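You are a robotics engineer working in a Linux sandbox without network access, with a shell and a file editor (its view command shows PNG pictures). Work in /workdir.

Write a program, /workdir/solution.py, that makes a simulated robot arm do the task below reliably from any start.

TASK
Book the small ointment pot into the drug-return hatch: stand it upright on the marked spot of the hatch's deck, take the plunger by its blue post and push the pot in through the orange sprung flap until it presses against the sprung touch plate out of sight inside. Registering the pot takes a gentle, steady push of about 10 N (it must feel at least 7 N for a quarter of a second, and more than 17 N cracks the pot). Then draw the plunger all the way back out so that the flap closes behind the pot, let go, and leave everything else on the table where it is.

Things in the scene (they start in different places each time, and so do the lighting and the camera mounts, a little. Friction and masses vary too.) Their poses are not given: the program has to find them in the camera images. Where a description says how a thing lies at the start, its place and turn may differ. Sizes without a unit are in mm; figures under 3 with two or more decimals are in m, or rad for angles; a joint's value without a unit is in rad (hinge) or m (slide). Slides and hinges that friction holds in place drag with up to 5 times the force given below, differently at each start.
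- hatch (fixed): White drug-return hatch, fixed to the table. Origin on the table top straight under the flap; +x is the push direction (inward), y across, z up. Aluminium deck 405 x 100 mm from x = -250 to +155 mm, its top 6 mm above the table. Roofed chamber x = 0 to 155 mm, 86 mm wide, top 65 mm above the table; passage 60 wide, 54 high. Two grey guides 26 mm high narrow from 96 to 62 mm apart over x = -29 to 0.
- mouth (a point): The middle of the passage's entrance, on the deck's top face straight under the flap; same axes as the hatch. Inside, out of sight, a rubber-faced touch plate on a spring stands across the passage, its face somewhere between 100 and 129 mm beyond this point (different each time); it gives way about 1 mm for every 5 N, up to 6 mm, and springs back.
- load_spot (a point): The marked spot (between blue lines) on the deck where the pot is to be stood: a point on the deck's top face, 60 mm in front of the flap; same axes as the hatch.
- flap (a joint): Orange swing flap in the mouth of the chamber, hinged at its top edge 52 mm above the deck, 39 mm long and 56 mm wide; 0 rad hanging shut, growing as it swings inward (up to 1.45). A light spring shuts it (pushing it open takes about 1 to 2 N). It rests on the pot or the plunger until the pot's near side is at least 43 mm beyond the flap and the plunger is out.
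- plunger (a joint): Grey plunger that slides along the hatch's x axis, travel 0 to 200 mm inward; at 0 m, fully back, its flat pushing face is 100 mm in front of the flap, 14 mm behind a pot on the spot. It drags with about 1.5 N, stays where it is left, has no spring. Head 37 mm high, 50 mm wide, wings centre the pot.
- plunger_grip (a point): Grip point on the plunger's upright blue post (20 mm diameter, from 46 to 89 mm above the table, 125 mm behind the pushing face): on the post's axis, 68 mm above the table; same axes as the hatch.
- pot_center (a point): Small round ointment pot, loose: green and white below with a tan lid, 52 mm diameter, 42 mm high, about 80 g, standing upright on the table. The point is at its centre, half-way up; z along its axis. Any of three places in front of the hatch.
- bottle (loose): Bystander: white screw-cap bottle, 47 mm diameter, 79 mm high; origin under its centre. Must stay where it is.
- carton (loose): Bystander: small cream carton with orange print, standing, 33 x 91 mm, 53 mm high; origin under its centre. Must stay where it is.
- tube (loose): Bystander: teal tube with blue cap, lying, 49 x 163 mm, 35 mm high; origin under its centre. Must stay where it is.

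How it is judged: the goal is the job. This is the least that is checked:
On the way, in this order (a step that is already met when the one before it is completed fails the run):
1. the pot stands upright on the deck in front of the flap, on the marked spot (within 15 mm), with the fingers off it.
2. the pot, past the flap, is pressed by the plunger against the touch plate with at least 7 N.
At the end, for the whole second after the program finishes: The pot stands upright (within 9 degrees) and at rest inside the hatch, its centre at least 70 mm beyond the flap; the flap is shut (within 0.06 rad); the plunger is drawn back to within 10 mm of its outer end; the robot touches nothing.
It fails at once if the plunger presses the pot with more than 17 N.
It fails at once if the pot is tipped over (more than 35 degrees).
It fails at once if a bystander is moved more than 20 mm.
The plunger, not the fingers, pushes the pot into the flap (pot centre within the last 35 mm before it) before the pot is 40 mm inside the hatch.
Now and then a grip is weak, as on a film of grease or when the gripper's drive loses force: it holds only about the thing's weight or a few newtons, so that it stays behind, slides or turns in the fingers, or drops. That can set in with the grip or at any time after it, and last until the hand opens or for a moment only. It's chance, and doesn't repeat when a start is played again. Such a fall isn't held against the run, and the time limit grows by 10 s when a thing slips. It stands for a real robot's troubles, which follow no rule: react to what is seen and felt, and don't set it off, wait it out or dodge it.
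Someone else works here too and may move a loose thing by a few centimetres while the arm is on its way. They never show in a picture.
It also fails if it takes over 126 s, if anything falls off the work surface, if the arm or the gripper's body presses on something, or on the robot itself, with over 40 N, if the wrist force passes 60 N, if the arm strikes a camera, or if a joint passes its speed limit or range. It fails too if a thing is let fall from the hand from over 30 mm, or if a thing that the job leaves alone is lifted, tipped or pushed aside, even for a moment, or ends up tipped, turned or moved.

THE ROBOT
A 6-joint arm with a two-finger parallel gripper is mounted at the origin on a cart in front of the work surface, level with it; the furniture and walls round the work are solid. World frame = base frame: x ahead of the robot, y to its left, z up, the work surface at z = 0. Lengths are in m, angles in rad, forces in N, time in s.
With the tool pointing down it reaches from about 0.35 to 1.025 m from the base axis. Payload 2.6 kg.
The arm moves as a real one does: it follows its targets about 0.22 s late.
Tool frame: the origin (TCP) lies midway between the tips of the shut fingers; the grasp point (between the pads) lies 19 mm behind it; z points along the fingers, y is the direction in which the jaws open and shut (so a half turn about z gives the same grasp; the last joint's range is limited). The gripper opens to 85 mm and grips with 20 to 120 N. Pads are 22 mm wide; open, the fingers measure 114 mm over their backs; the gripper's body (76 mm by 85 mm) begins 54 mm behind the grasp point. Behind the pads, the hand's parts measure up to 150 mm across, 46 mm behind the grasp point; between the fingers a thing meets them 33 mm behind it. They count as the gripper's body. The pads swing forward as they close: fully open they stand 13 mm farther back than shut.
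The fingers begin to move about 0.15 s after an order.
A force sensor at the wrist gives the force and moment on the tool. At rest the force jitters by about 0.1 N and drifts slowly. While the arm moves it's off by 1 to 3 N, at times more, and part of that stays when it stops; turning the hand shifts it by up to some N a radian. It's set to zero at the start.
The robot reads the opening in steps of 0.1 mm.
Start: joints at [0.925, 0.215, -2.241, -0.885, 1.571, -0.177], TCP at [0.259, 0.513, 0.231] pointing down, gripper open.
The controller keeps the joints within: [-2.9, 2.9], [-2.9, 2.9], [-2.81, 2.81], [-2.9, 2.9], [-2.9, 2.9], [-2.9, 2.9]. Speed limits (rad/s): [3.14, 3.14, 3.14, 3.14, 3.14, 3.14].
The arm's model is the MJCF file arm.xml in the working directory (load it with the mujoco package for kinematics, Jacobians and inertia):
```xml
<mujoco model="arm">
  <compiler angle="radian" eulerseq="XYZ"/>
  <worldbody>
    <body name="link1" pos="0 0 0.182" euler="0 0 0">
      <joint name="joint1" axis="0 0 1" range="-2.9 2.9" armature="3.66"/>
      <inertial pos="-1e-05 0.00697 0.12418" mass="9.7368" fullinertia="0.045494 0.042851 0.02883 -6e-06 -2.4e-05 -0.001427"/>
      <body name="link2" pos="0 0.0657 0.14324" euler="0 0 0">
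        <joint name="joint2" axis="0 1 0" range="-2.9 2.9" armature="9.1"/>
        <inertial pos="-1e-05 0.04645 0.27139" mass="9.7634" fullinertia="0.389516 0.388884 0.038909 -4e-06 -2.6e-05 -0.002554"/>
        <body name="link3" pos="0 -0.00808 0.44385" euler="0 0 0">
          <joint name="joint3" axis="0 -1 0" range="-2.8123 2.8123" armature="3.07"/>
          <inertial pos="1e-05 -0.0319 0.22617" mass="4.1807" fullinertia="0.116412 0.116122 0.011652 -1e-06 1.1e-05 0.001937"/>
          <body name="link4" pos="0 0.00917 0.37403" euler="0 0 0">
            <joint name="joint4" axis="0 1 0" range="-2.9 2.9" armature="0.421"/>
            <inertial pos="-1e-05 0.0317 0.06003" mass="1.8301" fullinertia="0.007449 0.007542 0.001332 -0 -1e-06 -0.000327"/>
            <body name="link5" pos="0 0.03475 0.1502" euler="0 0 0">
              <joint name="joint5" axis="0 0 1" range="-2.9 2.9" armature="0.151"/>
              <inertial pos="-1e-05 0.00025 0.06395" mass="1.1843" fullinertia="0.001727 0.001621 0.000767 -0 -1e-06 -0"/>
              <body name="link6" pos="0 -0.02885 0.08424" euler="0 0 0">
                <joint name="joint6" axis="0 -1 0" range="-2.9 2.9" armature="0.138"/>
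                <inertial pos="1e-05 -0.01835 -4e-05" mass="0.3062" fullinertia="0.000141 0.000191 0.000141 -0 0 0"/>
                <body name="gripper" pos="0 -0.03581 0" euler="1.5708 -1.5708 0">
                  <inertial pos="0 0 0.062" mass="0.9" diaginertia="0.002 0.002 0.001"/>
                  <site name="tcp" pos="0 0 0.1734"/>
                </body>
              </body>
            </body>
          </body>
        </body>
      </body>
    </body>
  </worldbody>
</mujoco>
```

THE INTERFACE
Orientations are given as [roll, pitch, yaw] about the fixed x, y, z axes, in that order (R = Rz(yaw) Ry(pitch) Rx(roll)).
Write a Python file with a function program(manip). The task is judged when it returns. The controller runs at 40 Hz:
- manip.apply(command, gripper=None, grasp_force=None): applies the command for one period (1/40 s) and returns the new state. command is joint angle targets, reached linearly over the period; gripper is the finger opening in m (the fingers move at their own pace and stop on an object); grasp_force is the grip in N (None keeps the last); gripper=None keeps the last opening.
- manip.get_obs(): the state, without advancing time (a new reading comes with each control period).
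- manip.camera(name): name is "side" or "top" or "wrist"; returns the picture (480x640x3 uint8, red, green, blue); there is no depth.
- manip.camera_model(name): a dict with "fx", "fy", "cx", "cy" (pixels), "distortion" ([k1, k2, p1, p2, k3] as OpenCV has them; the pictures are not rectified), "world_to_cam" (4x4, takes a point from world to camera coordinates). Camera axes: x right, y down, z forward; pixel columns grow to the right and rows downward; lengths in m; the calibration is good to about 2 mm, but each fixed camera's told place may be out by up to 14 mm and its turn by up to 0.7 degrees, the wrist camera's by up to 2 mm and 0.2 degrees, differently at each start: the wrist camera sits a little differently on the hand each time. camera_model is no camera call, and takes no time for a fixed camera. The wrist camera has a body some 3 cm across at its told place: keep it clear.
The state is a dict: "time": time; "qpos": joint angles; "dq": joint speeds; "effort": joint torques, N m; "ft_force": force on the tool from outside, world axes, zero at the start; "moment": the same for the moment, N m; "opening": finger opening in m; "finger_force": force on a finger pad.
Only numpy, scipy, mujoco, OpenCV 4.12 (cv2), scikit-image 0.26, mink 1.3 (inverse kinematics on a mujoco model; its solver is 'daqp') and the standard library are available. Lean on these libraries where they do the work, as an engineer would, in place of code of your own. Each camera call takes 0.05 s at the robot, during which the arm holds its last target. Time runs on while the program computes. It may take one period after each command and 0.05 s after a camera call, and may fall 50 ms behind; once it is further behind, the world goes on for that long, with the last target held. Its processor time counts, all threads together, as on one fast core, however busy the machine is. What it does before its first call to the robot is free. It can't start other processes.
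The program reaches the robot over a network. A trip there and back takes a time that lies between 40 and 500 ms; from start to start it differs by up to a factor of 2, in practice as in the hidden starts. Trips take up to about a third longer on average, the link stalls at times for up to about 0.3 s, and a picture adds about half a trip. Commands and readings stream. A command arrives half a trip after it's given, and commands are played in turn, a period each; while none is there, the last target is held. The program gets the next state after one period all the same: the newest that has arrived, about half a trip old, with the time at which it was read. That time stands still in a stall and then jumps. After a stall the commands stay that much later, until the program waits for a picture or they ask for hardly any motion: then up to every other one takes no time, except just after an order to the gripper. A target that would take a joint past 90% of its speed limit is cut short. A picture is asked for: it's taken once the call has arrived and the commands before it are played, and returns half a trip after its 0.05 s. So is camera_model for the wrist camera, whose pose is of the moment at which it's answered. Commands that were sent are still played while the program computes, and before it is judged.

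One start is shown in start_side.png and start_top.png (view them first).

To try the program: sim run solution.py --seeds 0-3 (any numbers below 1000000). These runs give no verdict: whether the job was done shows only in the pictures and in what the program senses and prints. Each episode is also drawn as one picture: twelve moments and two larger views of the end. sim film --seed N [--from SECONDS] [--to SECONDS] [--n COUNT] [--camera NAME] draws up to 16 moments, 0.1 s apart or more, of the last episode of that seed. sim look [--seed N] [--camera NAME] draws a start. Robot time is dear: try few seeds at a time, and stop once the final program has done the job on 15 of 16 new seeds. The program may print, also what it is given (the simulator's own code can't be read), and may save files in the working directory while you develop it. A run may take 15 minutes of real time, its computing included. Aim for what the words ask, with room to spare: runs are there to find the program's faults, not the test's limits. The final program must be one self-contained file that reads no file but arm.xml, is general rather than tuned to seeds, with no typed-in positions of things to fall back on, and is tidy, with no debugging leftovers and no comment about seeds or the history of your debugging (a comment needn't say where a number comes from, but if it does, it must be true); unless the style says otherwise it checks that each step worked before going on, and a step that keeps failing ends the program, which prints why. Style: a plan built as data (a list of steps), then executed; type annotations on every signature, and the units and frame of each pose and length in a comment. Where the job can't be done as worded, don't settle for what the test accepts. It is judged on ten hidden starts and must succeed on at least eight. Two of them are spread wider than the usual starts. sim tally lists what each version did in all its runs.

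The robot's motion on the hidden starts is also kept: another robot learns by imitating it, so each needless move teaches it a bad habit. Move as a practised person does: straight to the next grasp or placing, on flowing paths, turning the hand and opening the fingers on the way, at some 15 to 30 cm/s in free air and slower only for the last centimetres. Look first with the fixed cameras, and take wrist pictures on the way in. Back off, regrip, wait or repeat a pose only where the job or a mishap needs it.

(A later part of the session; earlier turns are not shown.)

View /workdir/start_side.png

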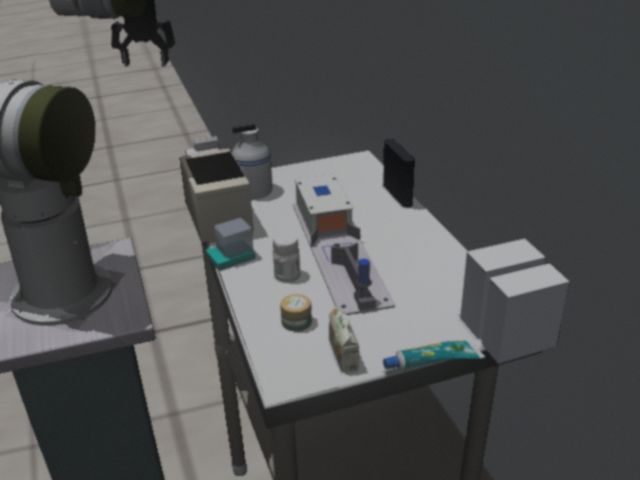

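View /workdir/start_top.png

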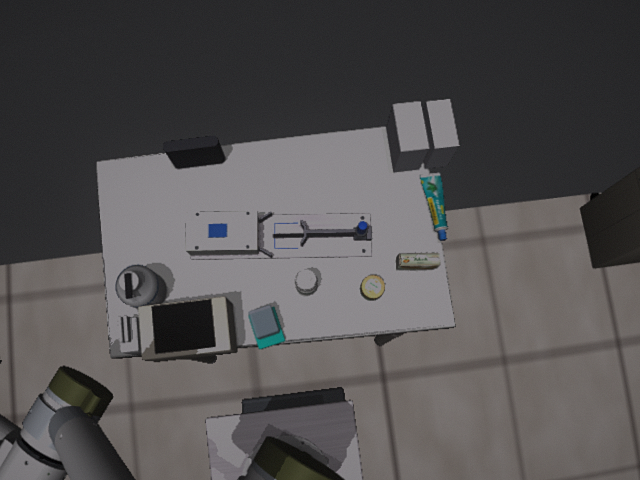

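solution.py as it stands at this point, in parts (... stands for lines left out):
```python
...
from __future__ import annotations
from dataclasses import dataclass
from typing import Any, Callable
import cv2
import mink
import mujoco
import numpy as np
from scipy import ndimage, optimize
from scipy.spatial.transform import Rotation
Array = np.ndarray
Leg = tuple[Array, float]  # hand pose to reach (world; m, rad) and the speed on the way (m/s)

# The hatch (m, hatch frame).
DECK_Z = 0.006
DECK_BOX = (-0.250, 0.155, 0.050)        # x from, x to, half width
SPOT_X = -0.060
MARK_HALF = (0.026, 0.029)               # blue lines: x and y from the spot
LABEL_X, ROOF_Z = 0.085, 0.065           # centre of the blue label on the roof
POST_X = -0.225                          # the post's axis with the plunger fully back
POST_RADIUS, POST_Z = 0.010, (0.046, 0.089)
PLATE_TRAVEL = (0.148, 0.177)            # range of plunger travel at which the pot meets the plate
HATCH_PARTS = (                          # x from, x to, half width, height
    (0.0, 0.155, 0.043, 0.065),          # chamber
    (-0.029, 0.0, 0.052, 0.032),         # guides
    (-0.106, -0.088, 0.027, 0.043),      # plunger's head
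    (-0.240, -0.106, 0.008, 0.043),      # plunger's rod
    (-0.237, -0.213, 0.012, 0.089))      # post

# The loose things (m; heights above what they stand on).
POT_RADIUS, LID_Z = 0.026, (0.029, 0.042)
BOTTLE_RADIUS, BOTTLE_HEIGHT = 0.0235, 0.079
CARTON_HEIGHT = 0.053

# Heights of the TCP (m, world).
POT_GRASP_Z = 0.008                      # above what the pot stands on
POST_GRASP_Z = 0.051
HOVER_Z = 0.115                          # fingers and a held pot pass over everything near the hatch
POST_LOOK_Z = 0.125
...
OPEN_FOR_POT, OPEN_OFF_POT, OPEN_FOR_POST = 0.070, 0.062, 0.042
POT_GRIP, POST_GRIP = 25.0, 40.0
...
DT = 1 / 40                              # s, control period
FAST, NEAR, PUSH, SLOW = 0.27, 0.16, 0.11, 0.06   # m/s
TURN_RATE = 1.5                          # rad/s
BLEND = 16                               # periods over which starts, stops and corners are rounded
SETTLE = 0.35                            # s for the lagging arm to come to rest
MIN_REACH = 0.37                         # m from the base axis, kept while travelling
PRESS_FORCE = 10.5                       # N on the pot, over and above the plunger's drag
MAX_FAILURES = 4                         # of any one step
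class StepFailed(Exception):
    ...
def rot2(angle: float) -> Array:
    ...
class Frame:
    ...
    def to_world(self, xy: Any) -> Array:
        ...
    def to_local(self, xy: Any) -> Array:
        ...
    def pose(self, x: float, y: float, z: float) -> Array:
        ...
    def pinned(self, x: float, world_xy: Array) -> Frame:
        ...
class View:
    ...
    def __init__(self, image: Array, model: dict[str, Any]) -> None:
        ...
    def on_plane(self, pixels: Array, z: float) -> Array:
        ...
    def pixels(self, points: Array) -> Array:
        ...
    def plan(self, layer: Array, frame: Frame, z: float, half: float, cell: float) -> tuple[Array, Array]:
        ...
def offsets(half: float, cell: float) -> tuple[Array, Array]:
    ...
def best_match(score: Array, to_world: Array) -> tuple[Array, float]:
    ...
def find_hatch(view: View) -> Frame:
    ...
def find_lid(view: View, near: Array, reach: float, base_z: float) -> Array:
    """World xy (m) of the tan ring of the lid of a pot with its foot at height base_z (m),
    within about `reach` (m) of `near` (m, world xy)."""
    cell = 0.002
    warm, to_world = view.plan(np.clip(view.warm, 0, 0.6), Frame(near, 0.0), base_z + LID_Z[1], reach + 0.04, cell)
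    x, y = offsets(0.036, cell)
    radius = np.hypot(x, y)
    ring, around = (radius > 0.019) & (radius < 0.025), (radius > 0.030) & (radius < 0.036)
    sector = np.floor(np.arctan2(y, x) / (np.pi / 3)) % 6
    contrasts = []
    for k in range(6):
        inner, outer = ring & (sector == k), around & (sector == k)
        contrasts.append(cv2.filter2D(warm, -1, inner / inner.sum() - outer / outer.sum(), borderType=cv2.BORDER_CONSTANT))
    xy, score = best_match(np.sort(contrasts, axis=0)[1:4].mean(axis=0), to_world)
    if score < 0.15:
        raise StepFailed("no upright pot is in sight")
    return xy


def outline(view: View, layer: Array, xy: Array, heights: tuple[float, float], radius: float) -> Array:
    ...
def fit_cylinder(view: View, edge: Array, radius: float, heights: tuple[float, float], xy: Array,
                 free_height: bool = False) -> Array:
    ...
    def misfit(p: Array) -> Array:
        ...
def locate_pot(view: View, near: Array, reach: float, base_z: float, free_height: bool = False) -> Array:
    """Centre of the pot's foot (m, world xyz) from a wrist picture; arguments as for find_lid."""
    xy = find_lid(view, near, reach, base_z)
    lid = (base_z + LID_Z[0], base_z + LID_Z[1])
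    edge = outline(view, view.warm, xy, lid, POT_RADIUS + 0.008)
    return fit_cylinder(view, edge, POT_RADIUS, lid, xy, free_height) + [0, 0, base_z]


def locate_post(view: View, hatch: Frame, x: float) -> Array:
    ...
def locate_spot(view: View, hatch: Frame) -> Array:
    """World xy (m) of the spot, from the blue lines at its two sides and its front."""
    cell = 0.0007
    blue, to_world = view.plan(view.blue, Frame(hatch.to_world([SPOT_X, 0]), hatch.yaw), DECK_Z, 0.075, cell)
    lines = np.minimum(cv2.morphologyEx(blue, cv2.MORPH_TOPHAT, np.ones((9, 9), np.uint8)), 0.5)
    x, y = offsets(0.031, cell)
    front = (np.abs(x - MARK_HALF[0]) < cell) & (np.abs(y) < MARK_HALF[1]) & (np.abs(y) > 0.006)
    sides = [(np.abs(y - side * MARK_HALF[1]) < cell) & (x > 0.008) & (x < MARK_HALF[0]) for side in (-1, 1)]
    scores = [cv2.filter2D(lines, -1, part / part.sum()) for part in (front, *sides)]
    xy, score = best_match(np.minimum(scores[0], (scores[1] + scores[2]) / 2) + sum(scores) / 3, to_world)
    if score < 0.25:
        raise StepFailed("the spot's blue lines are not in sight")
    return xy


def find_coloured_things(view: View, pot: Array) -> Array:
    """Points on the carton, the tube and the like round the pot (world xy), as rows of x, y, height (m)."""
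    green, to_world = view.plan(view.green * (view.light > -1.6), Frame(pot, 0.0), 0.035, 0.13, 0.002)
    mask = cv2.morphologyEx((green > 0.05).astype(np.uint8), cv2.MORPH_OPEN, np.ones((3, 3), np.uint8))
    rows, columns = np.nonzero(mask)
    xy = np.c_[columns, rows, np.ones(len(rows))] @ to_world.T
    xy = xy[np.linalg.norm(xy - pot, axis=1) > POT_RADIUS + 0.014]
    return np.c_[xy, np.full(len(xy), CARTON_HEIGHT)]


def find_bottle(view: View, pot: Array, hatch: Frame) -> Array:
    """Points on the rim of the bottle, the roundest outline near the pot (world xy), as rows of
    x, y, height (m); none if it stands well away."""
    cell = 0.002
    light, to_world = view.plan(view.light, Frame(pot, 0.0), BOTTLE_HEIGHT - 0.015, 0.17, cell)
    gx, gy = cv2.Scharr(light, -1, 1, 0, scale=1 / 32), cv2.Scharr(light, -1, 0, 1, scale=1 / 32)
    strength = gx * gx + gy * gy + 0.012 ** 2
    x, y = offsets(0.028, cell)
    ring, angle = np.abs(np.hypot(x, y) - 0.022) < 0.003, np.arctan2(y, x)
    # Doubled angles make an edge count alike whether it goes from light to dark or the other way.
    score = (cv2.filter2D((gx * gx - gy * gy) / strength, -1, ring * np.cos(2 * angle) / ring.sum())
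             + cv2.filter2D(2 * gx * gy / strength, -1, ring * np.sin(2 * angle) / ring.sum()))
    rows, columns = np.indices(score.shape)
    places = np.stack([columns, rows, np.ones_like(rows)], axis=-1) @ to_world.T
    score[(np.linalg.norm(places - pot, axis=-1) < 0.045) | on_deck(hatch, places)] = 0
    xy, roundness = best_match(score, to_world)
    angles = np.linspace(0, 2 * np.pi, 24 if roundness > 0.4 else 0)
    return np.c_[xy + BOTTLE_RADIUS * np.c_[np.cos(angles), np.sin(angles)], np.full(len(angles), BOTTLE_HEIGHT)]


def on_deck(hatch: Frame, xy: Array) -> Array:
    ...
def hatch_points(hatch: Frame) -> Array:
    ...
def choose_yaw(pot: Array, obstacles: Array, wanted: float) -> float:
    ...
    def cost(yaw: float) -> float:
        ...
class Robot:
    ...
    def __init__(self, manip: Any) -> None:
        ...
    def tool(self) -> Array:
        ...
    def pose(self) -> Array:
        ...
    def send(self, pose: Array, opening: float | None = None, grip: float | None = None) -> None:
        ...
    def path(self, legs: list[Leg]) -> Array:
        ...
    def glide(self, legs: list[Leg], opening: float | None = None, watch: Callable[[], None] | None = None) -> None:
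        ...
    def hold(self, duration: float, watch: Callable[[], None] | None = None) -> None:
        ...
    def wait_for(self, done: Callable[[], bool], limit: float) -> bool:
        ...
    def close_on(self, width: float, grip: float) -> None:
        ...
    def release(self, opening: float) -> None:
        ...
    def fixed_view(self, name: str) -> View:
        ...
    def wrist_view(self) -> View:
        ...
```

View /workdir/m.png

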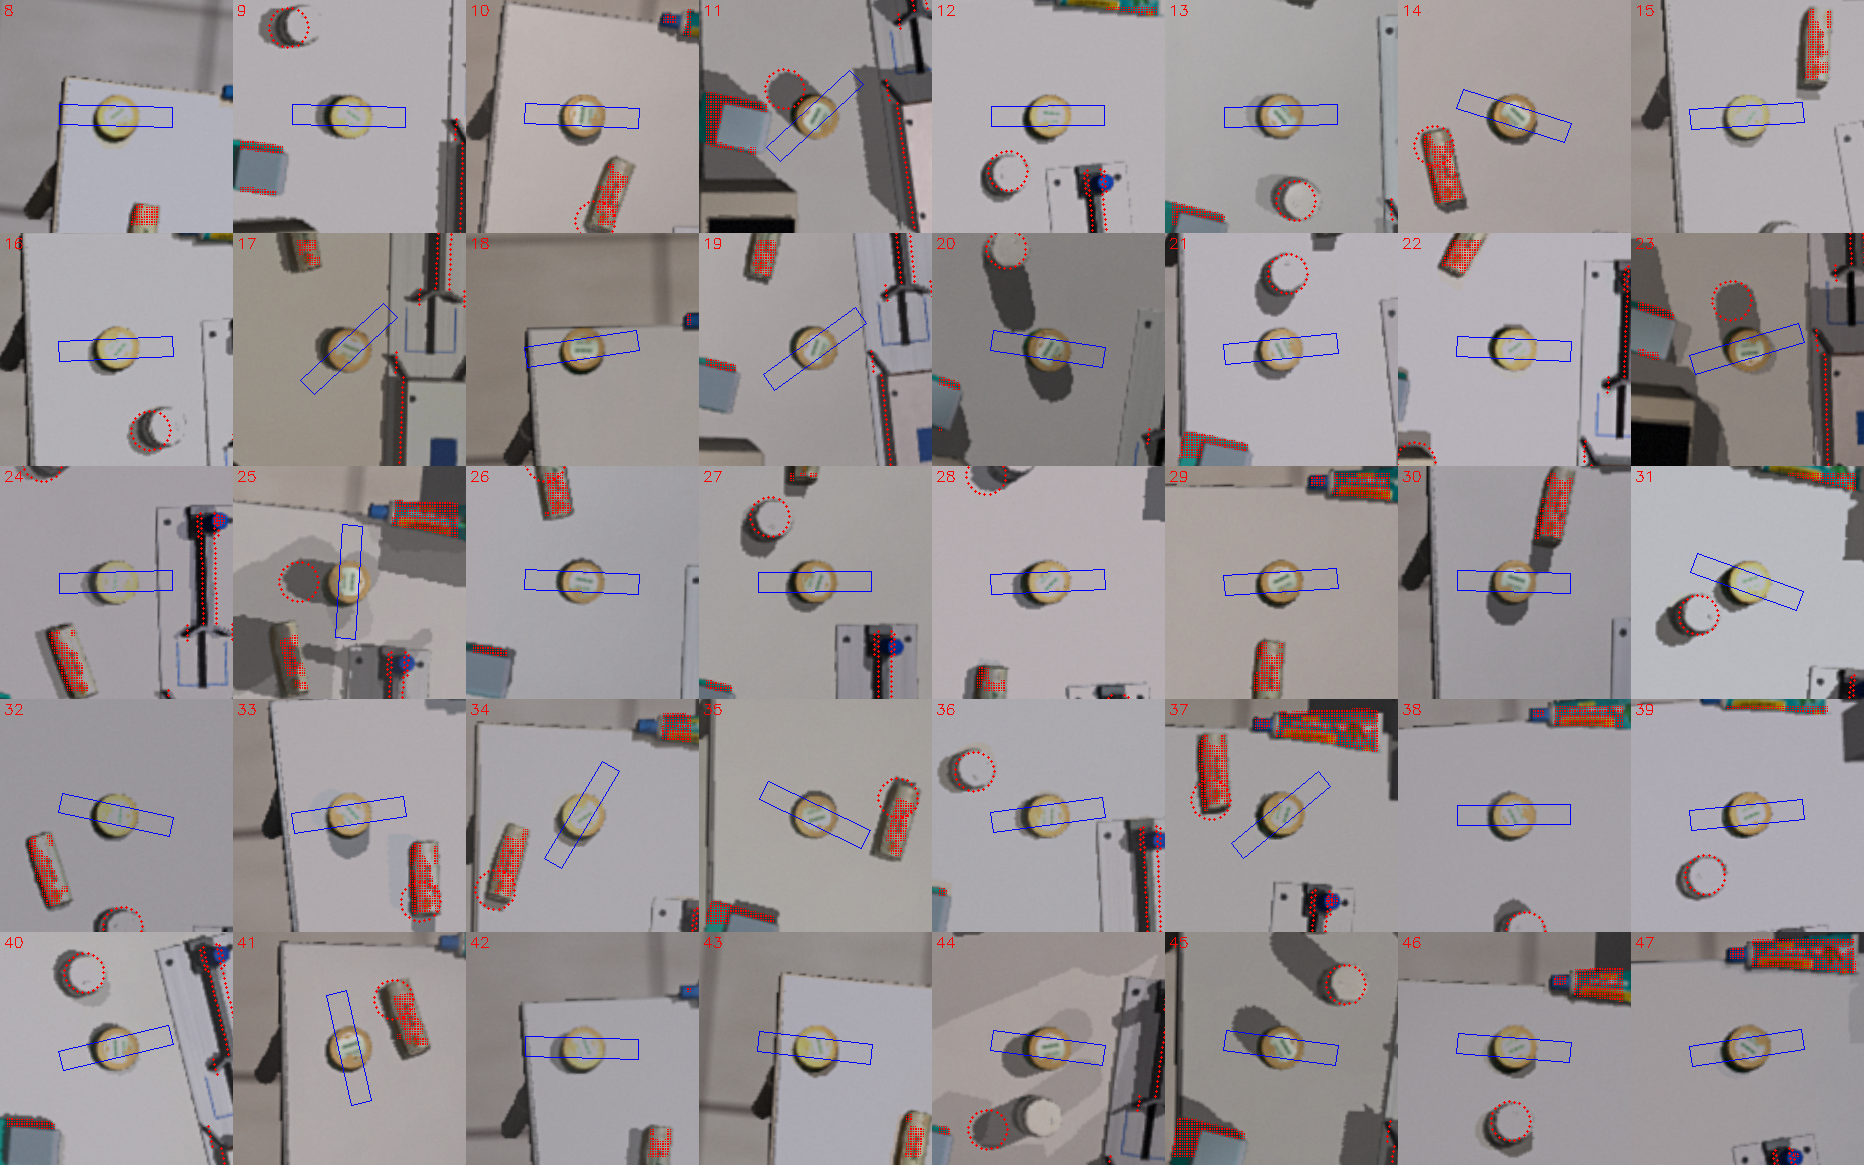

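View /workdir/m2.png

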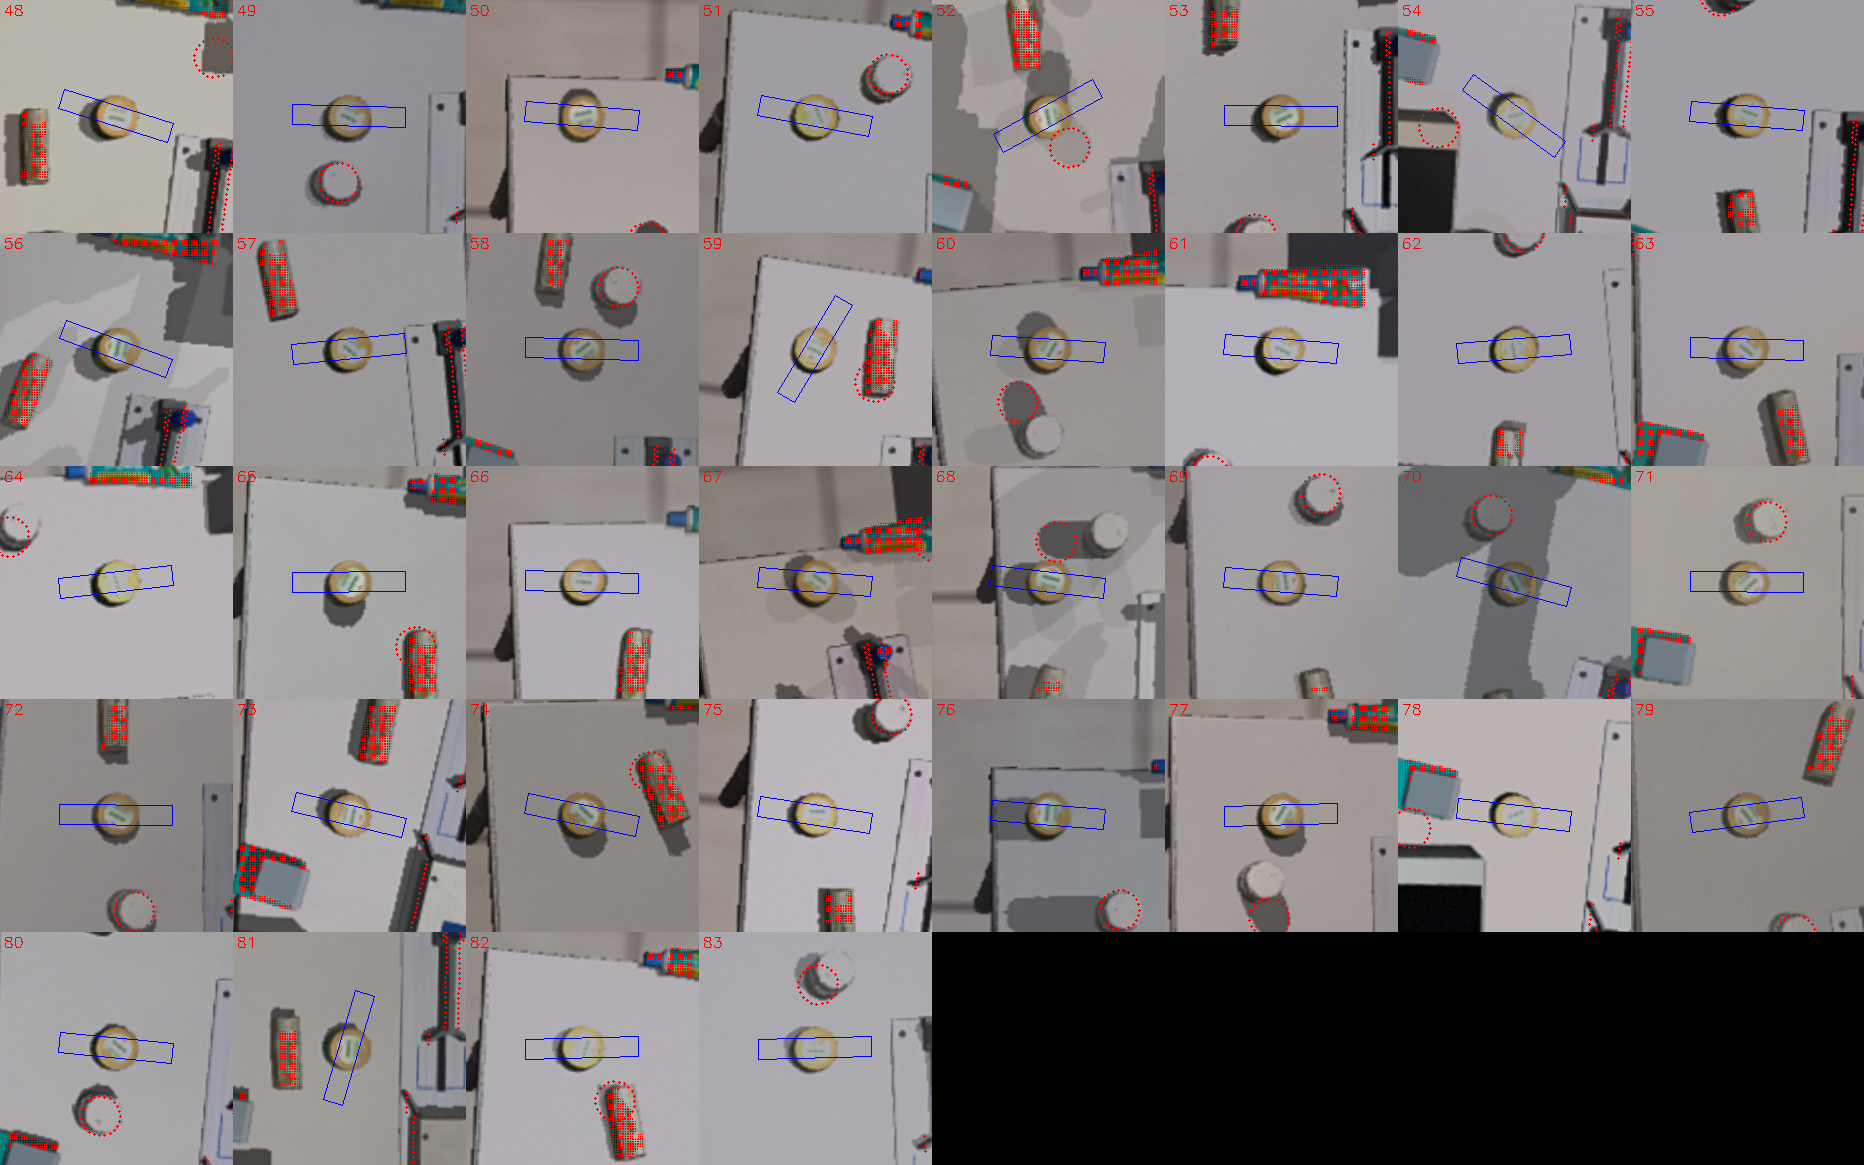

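```bash
cd /workdir; python - <<'E'
s=open('solution.py').read()
s=s.replace("""    score[(np.linalg.norm(places - pot, axis=-1) < 0.045) | on_deck(hatch, places)] = 0
""","""    shade = cv2.blur(light, (33, 33)) - cv2.blur(light, (11, 11))  # the cap is white: a dark disc is a shadow
    score -= 2 * np.maximum(shade - 0.02, 0)
    score[(np.linalg.norm(places - pot, axis=-1) < 0.055) | on_deck(hatch, places)] = 0
""")
s=s.replace("np.clip(view.warm, 0, 0.6)","np.clip(view.warm, 0, 0.4)").replace("[1:4].mean","[1:3].mean").replace("score < 0.15","score < 0.12")
s=s.replace("MARK_HALF = (0.026, 0.029)               # blue lines: x and y from the spot","MARK_HALF = 0.029                        # from the spot to the blue lines beside it and ahead of it")
s=s.replace("MARK_HALF[0]","MARK_HALF").replace("MARK_HALF[1]","MARK_HALF").replace("offsets(0.031, cell)","offsets(0.032, cell)")
s=s.replace("POT_RADIUS, LID_Z = 0.026,","LID_RADIUS, LID_Z = 0.025,").replace("POT_RADIUS + 0.014","LID_RADIUS + 0.015").replace("POT_RADIUS","LID_RADIUS")
open('solution.py','w').write(s)
E
python t6.py | awk '{printf "%s | ", $0; if (NR%2==0) print ""}' | sed -E 's/\[ ?[0-9.]+ +-?[0-9.]+ *\]//g'
```

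View /workdir/m2.png

View /workdir/m.png

```text
8  102  [(0.36, 0.08), (0.39, 0.35)] 92 0.095 | 9  92  [(0.36, 0.07), (0.51, 0.47)] 92 0.086 | 
10  92  [(0.37, 0.09), (0.32, 0.3)] 92 0.094 | 11  82  [(0.38, 0.21), (0.46, 0.44)] 32 0.1 | 
12  85  [(0.37, 0.2), (0.54, 0.36)] 90 0.105 | 13  89  [(0.38, 0.06), (0.62, 0.45)] 89 0.095 | 
14  98  [(0.38, 0.14), (0.43, 0.37)] 108 0.107 | 15  81  [(0.25, 0.1), (0.46, 0.43)] 86 0.1 | 
16  87  [(0.36, 0.23), (0.49, 0.34)] 87 0.133 | 17  92  [(0.36, 0.06), (0.43, 0.37)] 47 0.12 | 
18  81  [(0.36, 0.06), (0.35, 0.35)] 81 0.091 | 19  84  [(0.36, 0.06), (0.46, 0.39)] 59 0.082 | 
20  98  [(0.38, 0.16), (0.63, 0.36)] 98 0.083 | 21  85  [(0.36, 0.05), (0.57, 0.43)] 85 0.08 | 
22  92  [(0.37, 0.07), (0.44, 0.37)] 92 0.083 | 23  88  [(0.38, 0.06), (0.4, 0.4)] 73 0.095 | 
24  89  [(0.24, 0.07), (0.47, 0.38)] 89 0.077 | 25  94  [(0.34, 0.08), (0.36, 0.34)] 94 0.094 | 
26  93  [(0.37, 0.06), (0.4, 0.36)] 93 0.088 | 27  90  [(0.37, 0.19), (0.59, 0.39)] 90 0.086 | 
28  88  [(0.36, 0.08), (0.49, 0.38)] 88 0.089 | 29  86  [(0.38, 0.1), (0.41, 0.39)] 86 0.088 | 
30  92  [(0.38, 0.1), (0.43, 0.4)] 92 0.088 | 31  95  [(0.35, 0.09), (0.62, 0.44)] 110 0.092 | 
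32  92  [(0.34, 0.09), (0.54, 0.39)] 102 0.088 | 33  82  [(0.38, 0.06), (0.39, 0.32)] 82 0.085 | 
34  96  [(0.34, 0.07), (0.32, 0.28)] 31 0.093 | 35  101  [(0.34, 0.06), (0.41, 0.4)] 116 0.095 | 
36  88  [(0.36, 0.13), (0.63, 0.41)] 83 0.09 | 37  95  [(0.37, 0.13), (0.35, 0.33)] 60 0.089 | 
38  89  [(0.38, 0.05), (0.59, 0.33)] 89 0.089 | 39  84  [(0.38, 0.07), (0.69, 0.48)] 84 0.087 | 
40  77  [(0.38, 0.07), (0.63, 0.42)] 77 0.087 | 41  97  [(0.37, 0.05), (0.3, 0.29)] 12 0.091 | 
42  91  [(0.34, 0.07), (0.35, 0.35)] 91 0.09 | 43  101  [(0.37, 0.15), (0.41, 0.38)] 96 0.089 | 
44  98  [(0.38, 0.06), (0.61, 0.38)] 98 0.091 | 45  98  [(0.38, 0.07), (0.62, 0.48)] 98 0.092 | 
46  94  [(0.36, 0.08), (0.57, 0.36)] 94 0.089 | 47  81  [(0.36, 0.15), (0.38, 0.34)] 81 0.094 | 
48  98  [(0.37, 0.08), (0.41, 0.39)] 108 0.09 | 49  92  [(0.37, 0.06), (0.66, 0.4)] 92 0.09 | 
50  99  [(0.38, 0.05), (0.41, 0.34)] 94 0.087 | 51  91  [(0.37, 0.08), (0.59, 0.38)] 101 0.093 | 
52  86  [(0.38, 0.1), (0.41, 0.41)] 86 0.096 | 53  90  [(0.37, 0.08), (0.61, 0.32)] 90 0.091 | 
54  96  [(0.34, 0.14), (0.45, 0.42)] 126 0.096 | 55  94  [(0.37, 0.07), (0.47, 0.36)] 94 0.09 | 
56  100  [(0.39, 0.05), (0.44, 0.39)] 110 0.091 | 57  85  [(0.37, 0.06), (0.52, 0.36)] 85 0.087 | 
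58  92  [(0.36, 0.09), (0.63, 0.41)] 92 0.095 | 59  96  [(0.38, 0.13), (0.34, 0.32)] 31 0.091 | 
60  94  [(0.37, 0.07), (0.64, 0.4)] 94 0.092 | 61  95  [(0.37, 0.1), (0.55, 0.38)] 95 0.09 | 
62  85  [(0.38, 0.06), (0.69, 0.45)] 85 0.086 | 63  92  [(0.35, 0.06), (0.45, 0.35)] 92 0.087 | 
64  83  [(0.35, 0.06), (0.51, 0.46)] 83 0.087 | 65  90  [(0.37, 0.2), (0.42, 0.31)] 90 0.095 | 
66  92  [(0.38, 0.06), (0.36, 0.33)] 92 0.087 | 67  80  [(0.36, 0.09), (0.38, 0.37)] 95 0.086 | 
68  92  [(0.36, 0.08), (0.58, 0.4)] 97 0.088 | 69  95  [(0.36, 0.08), (0.5, 0.38)] 95 0.085 | 
70  105  [(0.32, 0.04), (0.57, 0.42)] 105 0.085 | 71  91  [(0.31, 0.06), (0.54, 0.45)] 91 0.085 | 
72  90  [(0.36, 0.05), (0.71, 0.38)] 90 0.084 | 73  103  [(0.37, 0.06), (0.45, 0.43)] 103 0.085 | 
74  92  [(0.38, 0.16), (0.4, 0.32)] 102 0.09 | 75  99  [(0.36, 0.23), (0.51, 0.34)] 99 0.089 | 
76  95  [(0.38, 0.06), (0.68, 0.43)] 95 0.085 | 77  89  [(0.39, 0.05), (0.6, 0.31)] 89 0.085 | 
78  97  [(0.31, 0.06), (0.45, 0.44)] 97 0.084 | 79  82  [(0.36, 0.04), (0.57, 0.33)] 82 0.085 | 
80  96  [(0.38, 0.06), (0.56, 0.46)] 96 0.084 | 81  91  [(0.36, 0.06), (0.37, 0.36)] 16 0.087 | 
82  104  [(0.34, 0.12), (0.41, 0.31)] 89 0.087 | 83  89  [(0.36, 0.07), (0.48, 0.43)] 89 0.086 | 
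 [ 0.48603353 -0.01422882  0.        ] [ 4.86073491e-01 -1.41501335e-02  2.82544365e-04] [-0.0649  0.0084] [-0.0642  0.0084] [-0.22915326  0.00716716] [(0.38, 0.01), (0.38, 0.01), (0.72, 0.25), (0.75, 0.26), (0.54, 0.09)] 0.10758185386657715 |  [ 0.48421056 -0.33538353  0.        ] [ 4.84215998e-01 -3.35555820e-01 -4.37627647e-04] [-0.0824 -0.0077] [-0.0824 -0.0077] [-0.24759477 -0.0074144 ] [(0.38, 0.07), (0.38, 0.07), (0.67, 0.25), (0.71, 0.24), (0.57, 0.12)] 0.0946047306060791 | 
 [ 0.35089182 -0.29009791  0.        ] [ 0.3507754  -0.29054151 -0.00133394] [-0.0705  0.0126] [-0.0705  0.0119] [-0.23488862  0.01329391] [(0.39, 0.04), (0.39, 0.04), (0.69, 0.23), (0.71, 0.25), (0.58, 0.12)] 0.09557723999023438 |
```

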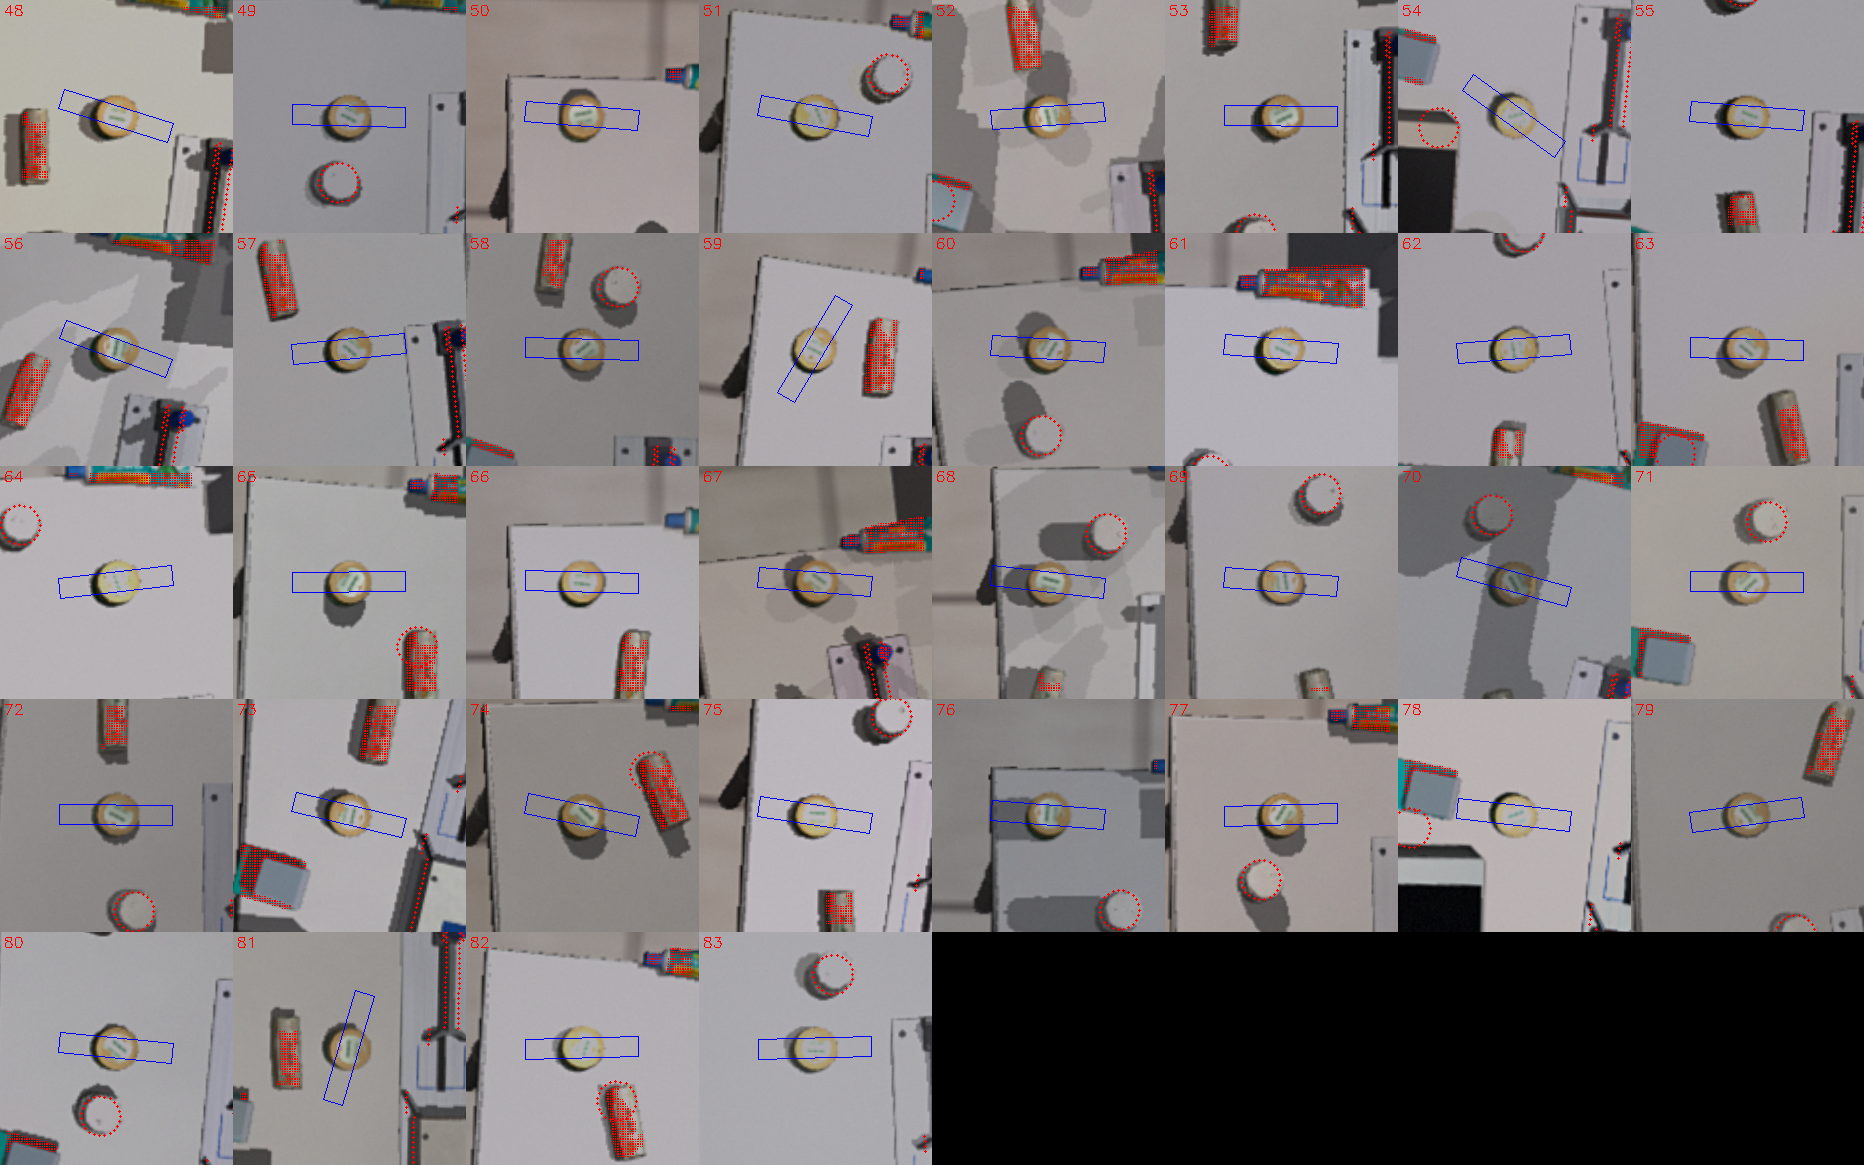

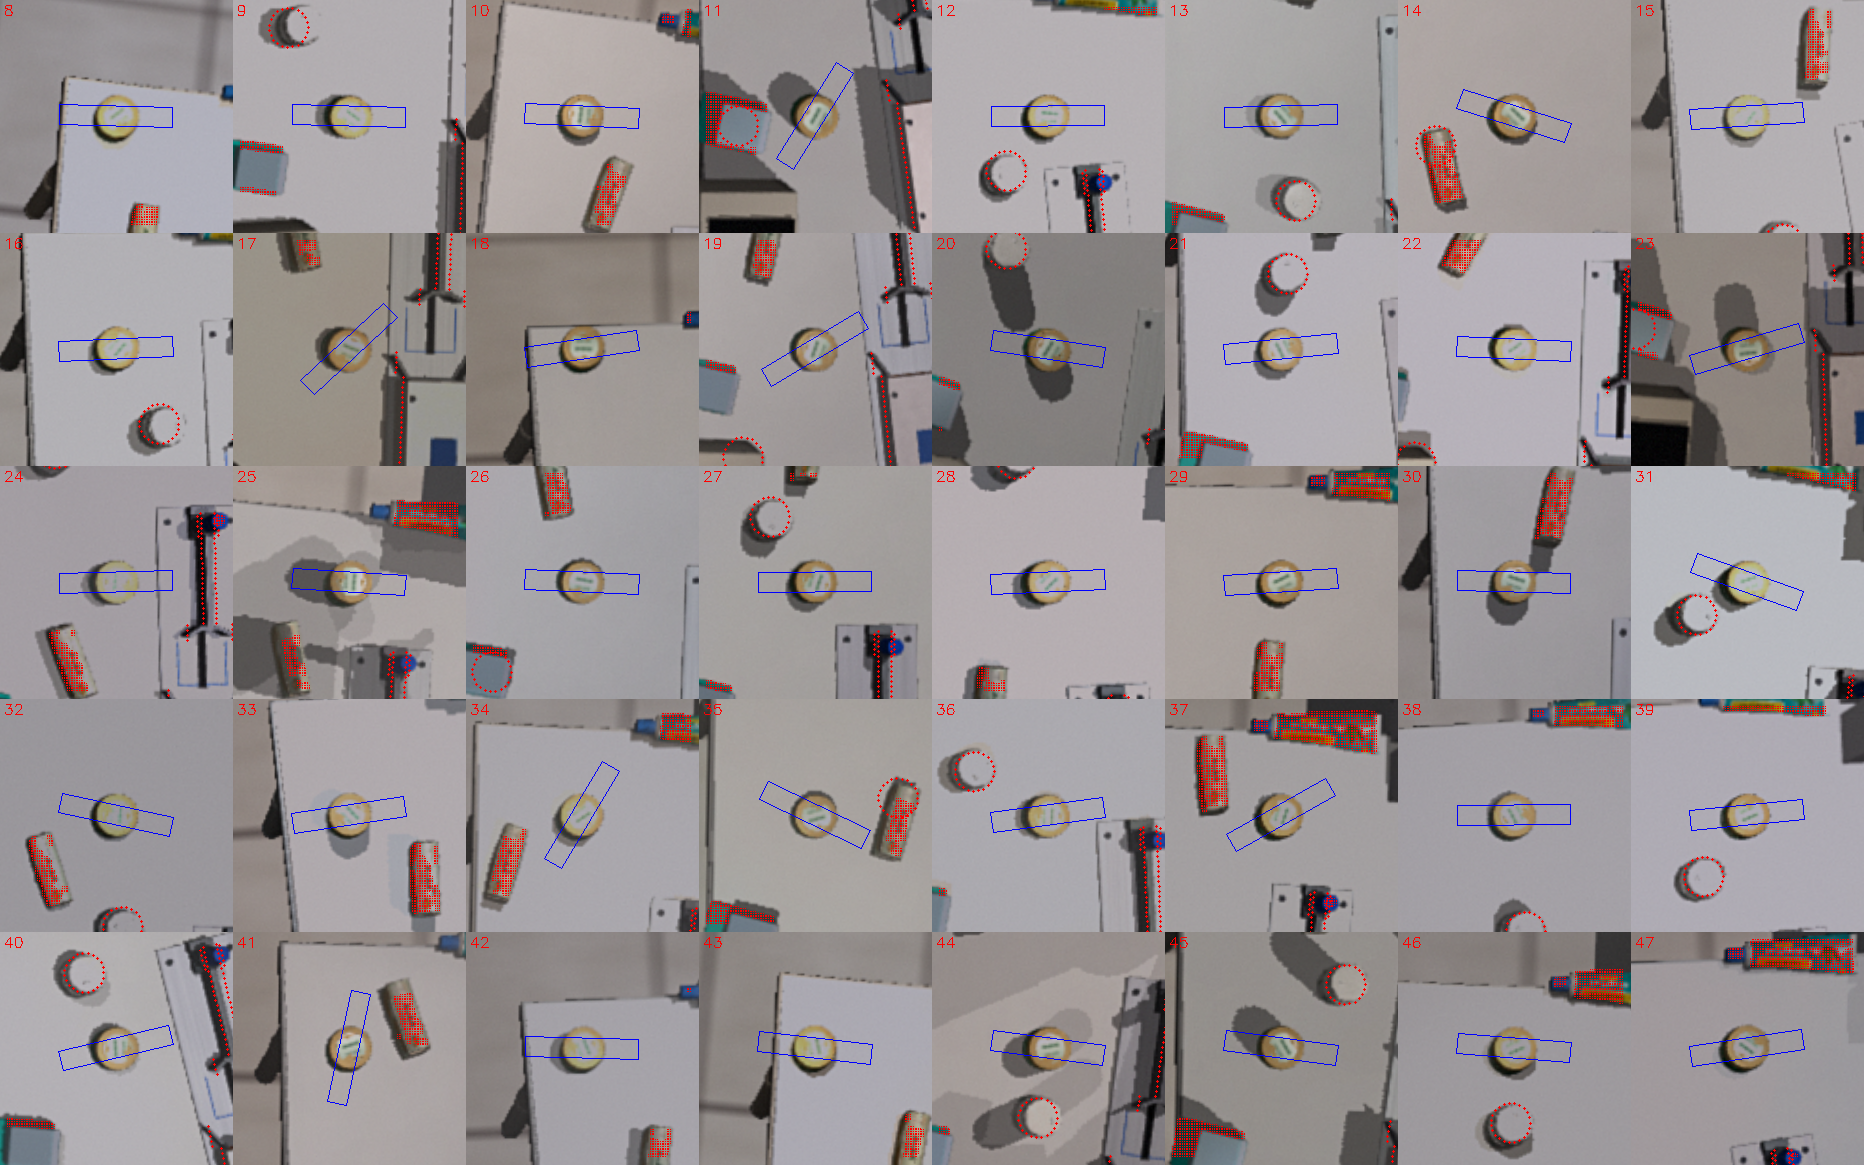

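```bash
cd /workdir; python - <<'E'
s=open('solution.py').read()
s=s.replace('''    xy, roundness = best_match(score, to_world)
    angles = np.linspace(0, 2 * np.pi, 24 if roundness > 0.4 else 0)
    return np.c_[xy + BOTTLE_RADIUS * np.c_[np.cos(angles), np.sin(angles)], np.full(len(angles), BOTTLE_HEIGHT)]
''','''    centres = places[(score > 0.42) & (score == ndimage.maximum_filter(score, 31))]
    angles = np.linspace(0, 2 * np.pi, 24, endpoint=False)
    xy = (centres[:, None] + BOTTLE_RADIUS * np.c_[np.cos(angles), np.sin(angles)]).reshape(-1, 2)
    return np.c_[xy, np.full(len(xy), BOTTLE_HEIGHT)]
''').replace('''"""Points on the rim of the bottle, the roundest outline near the pot (world xy), as rows of
    x, y, height (m); none if it stands well away."""''','''"""Points on the rim of whatever near the pot (world xy) looks like the bottle's round white
    cap, as rows of x, y, height (m)."""''')
open('part1.py','w').write(s)
E
cat > part2.py <<'E'

# ---------------------------------------------------------------------------- the job

class Job:
    """What is known of the scene, and the actions that the plan is made of."""

    def __init__(self, robot: Robot) -> None:
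        self.robot = robot
        self.hatch = Frame(np.zeros(2), 0.0)   # set by survey, refined by wrist pictures
        self.pot = np.zeros(3)                 # m, world: centre of the pot's foot
        self.pot_in_hand = np.zeros(3)         # m: the same from the TCP, along the hatch's axes
        self.obstacles = np.empty((0, 3))      # m, world: rows of x, y, height round the pot
        self.grasp_yaw = 0.0                   # rad, world
        self.post = np.array([POST_X, 0.0])    # m, hatch frame: the post's axis
        self.free_force = np.zeros(3)          # N, world: the wrist's reading with nothing touched

    def force(self) -> Array:
        """The outside force on the hand (N) along the hatch's axes."""
        force = self.robot.state["ft_force"] - self.free_force
        return np.append(force[:2] @ rot2(self.hatch.yaw), force[2])

    def look(self) -> View:
        view = self.robot.wrist_view()
        self.free_force = self.robot.state["ft_force"]
        return view

    def survey(self) -> None:
        view = self.robot.fixed_view("top")
        self.hatch = find_hatch(view)
        pot = find_lid(view, self.hatch.to_world([POST_X / 2, 0.1]), 0.38, 0.0)
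        self.pot = np.append(pot, 0.0)
        self.obstacles = np.vstack([find_coloured_things(view, pot), find_bottle(view, pot, self.hatch), hatch_points(self.hatch)])
        self.grasp_yaw = choose_yaw(pot, self.obstacles, self.hatch.yaw)

    def reach_for_pot(self) -> None:
        start, hover = self.robot.target, np.array([*self.pot[:2], HOVER_Z, self.grasp_yaw])
        poses = np.linspace(start, hover, 21)[1:]
        to_go = np.linalg.norm(poses[:, :2] - hover[:2], axis=1)
        poses[:, 2] = HOVER_Z + (start[2] - HOVER_Z) * np.sqrt(np.minimum(to_go / 0.16, 1))
        radii = np.linalg.norm(poses[:, :2], axis=1, keepdims=True)
        poses[:, :2] *= np.maximum(min(MIN_REACH, radii[-1, 0]) / radii, 1)
        self.robot.glide([(pose, FAST) for pose in poses], OPEN_FOR_POT)

    def sight_pot(self) -> None:
        view = self.look()
        seen = locate_pot(view, self.pot[:2], 0.08, self.pot[2])
        shift = np.append(seen[:2] - self.pot[:2], 0.0)
        obstacles = np.vstack([self.obstacles, self.obstacles + shift, find_coloured_things(view, seen[:2])])
        self.pot = seen
        self.grasp_yaw = choose_yaw(seen[:2], obstacles, self.grasp_yaw)
        print("pot", seen, shift, self.grasp_yaw)

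    def grasp_pot(self) -> None:
        at = Frame(self.pot[:2], self.grasp_yaw)
        z = self.pot[2] + POT_GRASP_Z
        self.robot.glide([(at.pose(0, 0, 0.085), NEAR), (at.pose(0, 0, z + 0.015), NEAR), (at.pose(0, 0, z), SLOW)])
        self.robot.close_on(2 * LID_RADIUS, POT_GRIP)

    def watch_pot(self) -> None:
        if self.robot.state["opening"] < 0.038:
            raise StepFailed("the pot slipped out of the fingers")

    def carry_pot(self) -> None:
        up = self.robot.target.copy()
        up[2] = HOVER_Z
        self.robot.glide([(up, NEAR), (self.hatch.pose(SPOT_X - 0.008, 0, HOVER_Z), FAST)], watch=self.watch_pot)

    def sight_spot(self) -> None:
        view = self.look()
        self.watch_pot()
        tcp = self.robot.pose()
        self.hatch = self.hatch.pinned(SPOT_X, locate_spot(view, self.hatch))
        try:
            held = locate_pot(view, tcp[:2], 0.03, tcp[2] - POT_GRASP_Z, free_height=True)
            print("held", self.hatch.to_local(held[:2]) - self.hatch.to_local(tcp[:2]), held[2] - tcp[2])
        except StepFailed as e:
            print(e)

    def set_pot_down(self) -> None:
        z = DECK_Z + POT_GRASP_Z + 0.001
        self.robot.glide([(self.hatch.pose(SPOT_X, 0, 0.075), NEAR), (self.hatch.pose(SPOT_X, 0, z + 0.015), NEAR),
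                          (self.hatch.pose(SPOT_X, 0, z), SLOW)])
        self.robot.hold(0.15)
        self.robot.release(OPEN_OFF_POT)

    def sight_post(self) -> None:
        self.robot.glide([(self.hatch.pose(SPOT_X, 0, 0.08), NEAR), (self.hatch.pose(POST_X + 0.05, 0, POST_LOOK_Z), FAST)])
        view = self.look()
        spot = self.hatch.to_world([SPOT_X, 0])
        pot = locate_pot(view, spot, 0.04, DECK_Z)
        post = locate_post(view, self.hatch, POST_X)
        print("pot on spot", self.hatch.to_local(pot[:2]), "post", self.hatch.to_local(post))
        along = spot - post
        self.hatch = Frame(post, np.arctan2(along[1], along[0])).pinned(POST_X, post)

    def grip_post(self) -> None:
        self.robot.glide([(self.hatch.pose(POST_X, 0, 0.075), NEAR), (self.hatch.pose(POST_X, 0, POST_GRASP_Z), 0.1)], OPEN_FOR_POST)
        self.robot.hold(0.1)
        self.robot.close_on(2 * POST_RADIUS, POST_GRIP)

    def push(self) -> None:
        r = self.robot
        r.hold(0.5)
        x = POST_X + 0.140
        r.glide([(self.hatch.pose(x, 0, POST_GRASP_Z), PUSH)])
        log = []
        for i in range(700):
            x += 0.003 * DT
            r.send(self.hatch.pose(x, 0, POST_GRASP_Z))
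            log.append(-self.force()[0])
            if i > 60 and log[-1] - np.median(log[40:max(55, i - 40)]) > 4 or x > POST_X + 0.185:
                break
        base = np.median(log[40:max(55, i - 40)])
        r.hold(1.5)
        for i in range(120):
            x += np.clip((10.5 + self.force()[0] + base) * 0.0002, -0.002, 0.001) * DT
            r.send(self.hatch.pose(x, 0, POST_GRASP_Z))
        r.hold(1.0)
        x = POST_X + 0.004
        r.glide([(self.hatch.pose(x, 0, POST_GRASP_Z), PUSH)])
        for i in range(200):
            x -= 0.003 * DT
            r.send(self.hatch.pose(x, 0, POST_GRASP_Z))
            if self.force()[0] > 12: break
        r.hold(0.7)
        r.release(OPEN_FOR_POST)
        r.glide([(self.hatch.pose(POST_X, 0, HOVER_Z), NEAR)])
        print("post", self.hatch.to_local(locate_post(self.look(), self.hatch, POST_X)))
        r.fixed_view("side")


def program(manip: Any) -> None:
    job = Job(Robot(manip))
    for step in (job.survey, job.reach_for_pot, job.sight_pot, job.grasp_pot, job.carry_pot, job.sight_spot, job.set_pot_down, job.sight_post, job.grip_post, job.push):
        print(round(job.robot.state["time"], 2), step.__name__)
        step()
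E
cat > rec.py <<'E'

import pickle, time, traceback
_program=program
class Rec:
    def __init__(s,m): s.m=m; s.log=[]; s.pics=[]; s.models={}
    def apply(s,q,gripper=None,grasp_force=None):
        o=s.m.apply(q,gripper=gripper,grasp_force=grasp_force); s.log.append((np.array(q),gripper,o)); return o
    def get_obs(s): return s.m.get_obs()
    def camera(s,n):
        im=s.m.camera(n); s.pics.append((n,im,s.m.get_obs())); return im
    def camera_model(s,n):
        s.models[n]=s.m.camera_model(n); s.models[n+'_obs']=s.m.get_obs(); return s.models[n]
_init=Job.__init__; JOBS=[]
def _i(s,*a): _init(s,*a); JOBS.append(s)
Job.__init__=_i
def program(manip):
    np.set_printoptions(precision=4,suppress=True)
    r=Rec(manip)
    try: _program(r)
    except Exception: print(traceback.format_exc())
    name='data/run_%d.pkl'%(time.time_ns()//1000%10**11); print(name)
    pickle.dump(dict(log=r.log,pics=r.pics,models=r.models,hatch=(JOBS[0].hatch.origin,JOBS[0].hatch.yaw)),open(name,'wb'))
E
cat part1.py part2.py rec.py > dev.py; sim run dev.py --seeds 0-2; python -c "import matplotlib"
```

```text
seed 0: stopped at 15.67 s: the force at the wrist passed 60 N (15.67 s, 0.07 s of it while the program computed)
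  peaks (forces smoothed over 0.04 s; joint_speed as a share of its limit): {'wrist_N': 60.07, 'joint_speed': 0.45}
  printed:
    0.15 survey
    0.15 reach_for_pot
    3.24 sight_pot
    pot [ 0.4856 -0.0146  0.    ] [-0.0072 -0.0001  0.    ] 0.7179751397683368
    4.08 grasp_pot
    5.88 carry_pot
    7.37 sight_spot
    held [ 0.0006 -0.0018] -0.007133593818200057
    8.19 set_pot_down
    9.94 sight_post
    pot on spot [-0.0632 -0.0018] post [-0.2257 -0.0008]
    11.96 grip_post
    13.69 push
seed 1: ran (43.28 s, 0.05 s of it while the program computed)
  peaks (forces smoothed over 0.04 s; joint_speed as a share of its limit): {'wrist_N': 41.26, 'joint_speed': 0.3}
  printed:
    0.15 survey
    0.15 reach_for_pot
    4.24 sight_pot
    pot [ 0.4843 -0.3351  0.    ] [ 0.0124 -0.0217  0.    ] 1.7907670142678713
    5.08 grasp_pot
    7.0 carry_pot
    9.44 sight_spot
    held [0.0014 0.0002] -0.007296108355438244
    10.3 set_pot_down
    12.09 sight_post
    pot on spot [-0.0616 -0.0002] post [-0.2267  0.0002]
    14.14 grip_post
    15.93 push
    post [-0.2216  0.0005]
    data/run_18341762523.pkl
seed 2: stopped at 18.73 s: the force at the wrist passed 60 N (18.73 s, 0.07 s of it while the program computed)
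  peaks (forces smoothed over 0.04 s; joint_speed as a share of its limit): {'wrist_N': 60.32, 'joint_speed': 0.37}; upsets: ['pot was moved 19 mm at 4.6 s']
  printed:
    0.2 survey
    0.2 reach_for_pot
    4.47 sight_pot
    pot [ 0.3502 -0.2906  0.    ] [ 0.0058 -0.0133  0.    ] 0.31029601818554703
    5.47 grasp_pot
    7.42 carry_pot
    9.78 sight_spot
    held [-0.     -0.0015] -0.007917029043206153
    10.83 set_pot_down
    12.68 sight_post
    pot on spot [-0.0621 -0.0023] post [-0.2273  0.0014]
    14.91 grip_post
    16.79 push
seed 0 drawn, picture: /workdir/pics/film_14_0.png
seed 1 drawn, picture: /workdir/pics/film_14_1.png
seed 2 drawn, picture: /workdir/pics/film_14_2.png
3 run
Traceback (most recent call last):
  File "<string>", line 1, in <module>
    import matplotlib
ModuleNotFoundError: No module named 'matplotlib'
```

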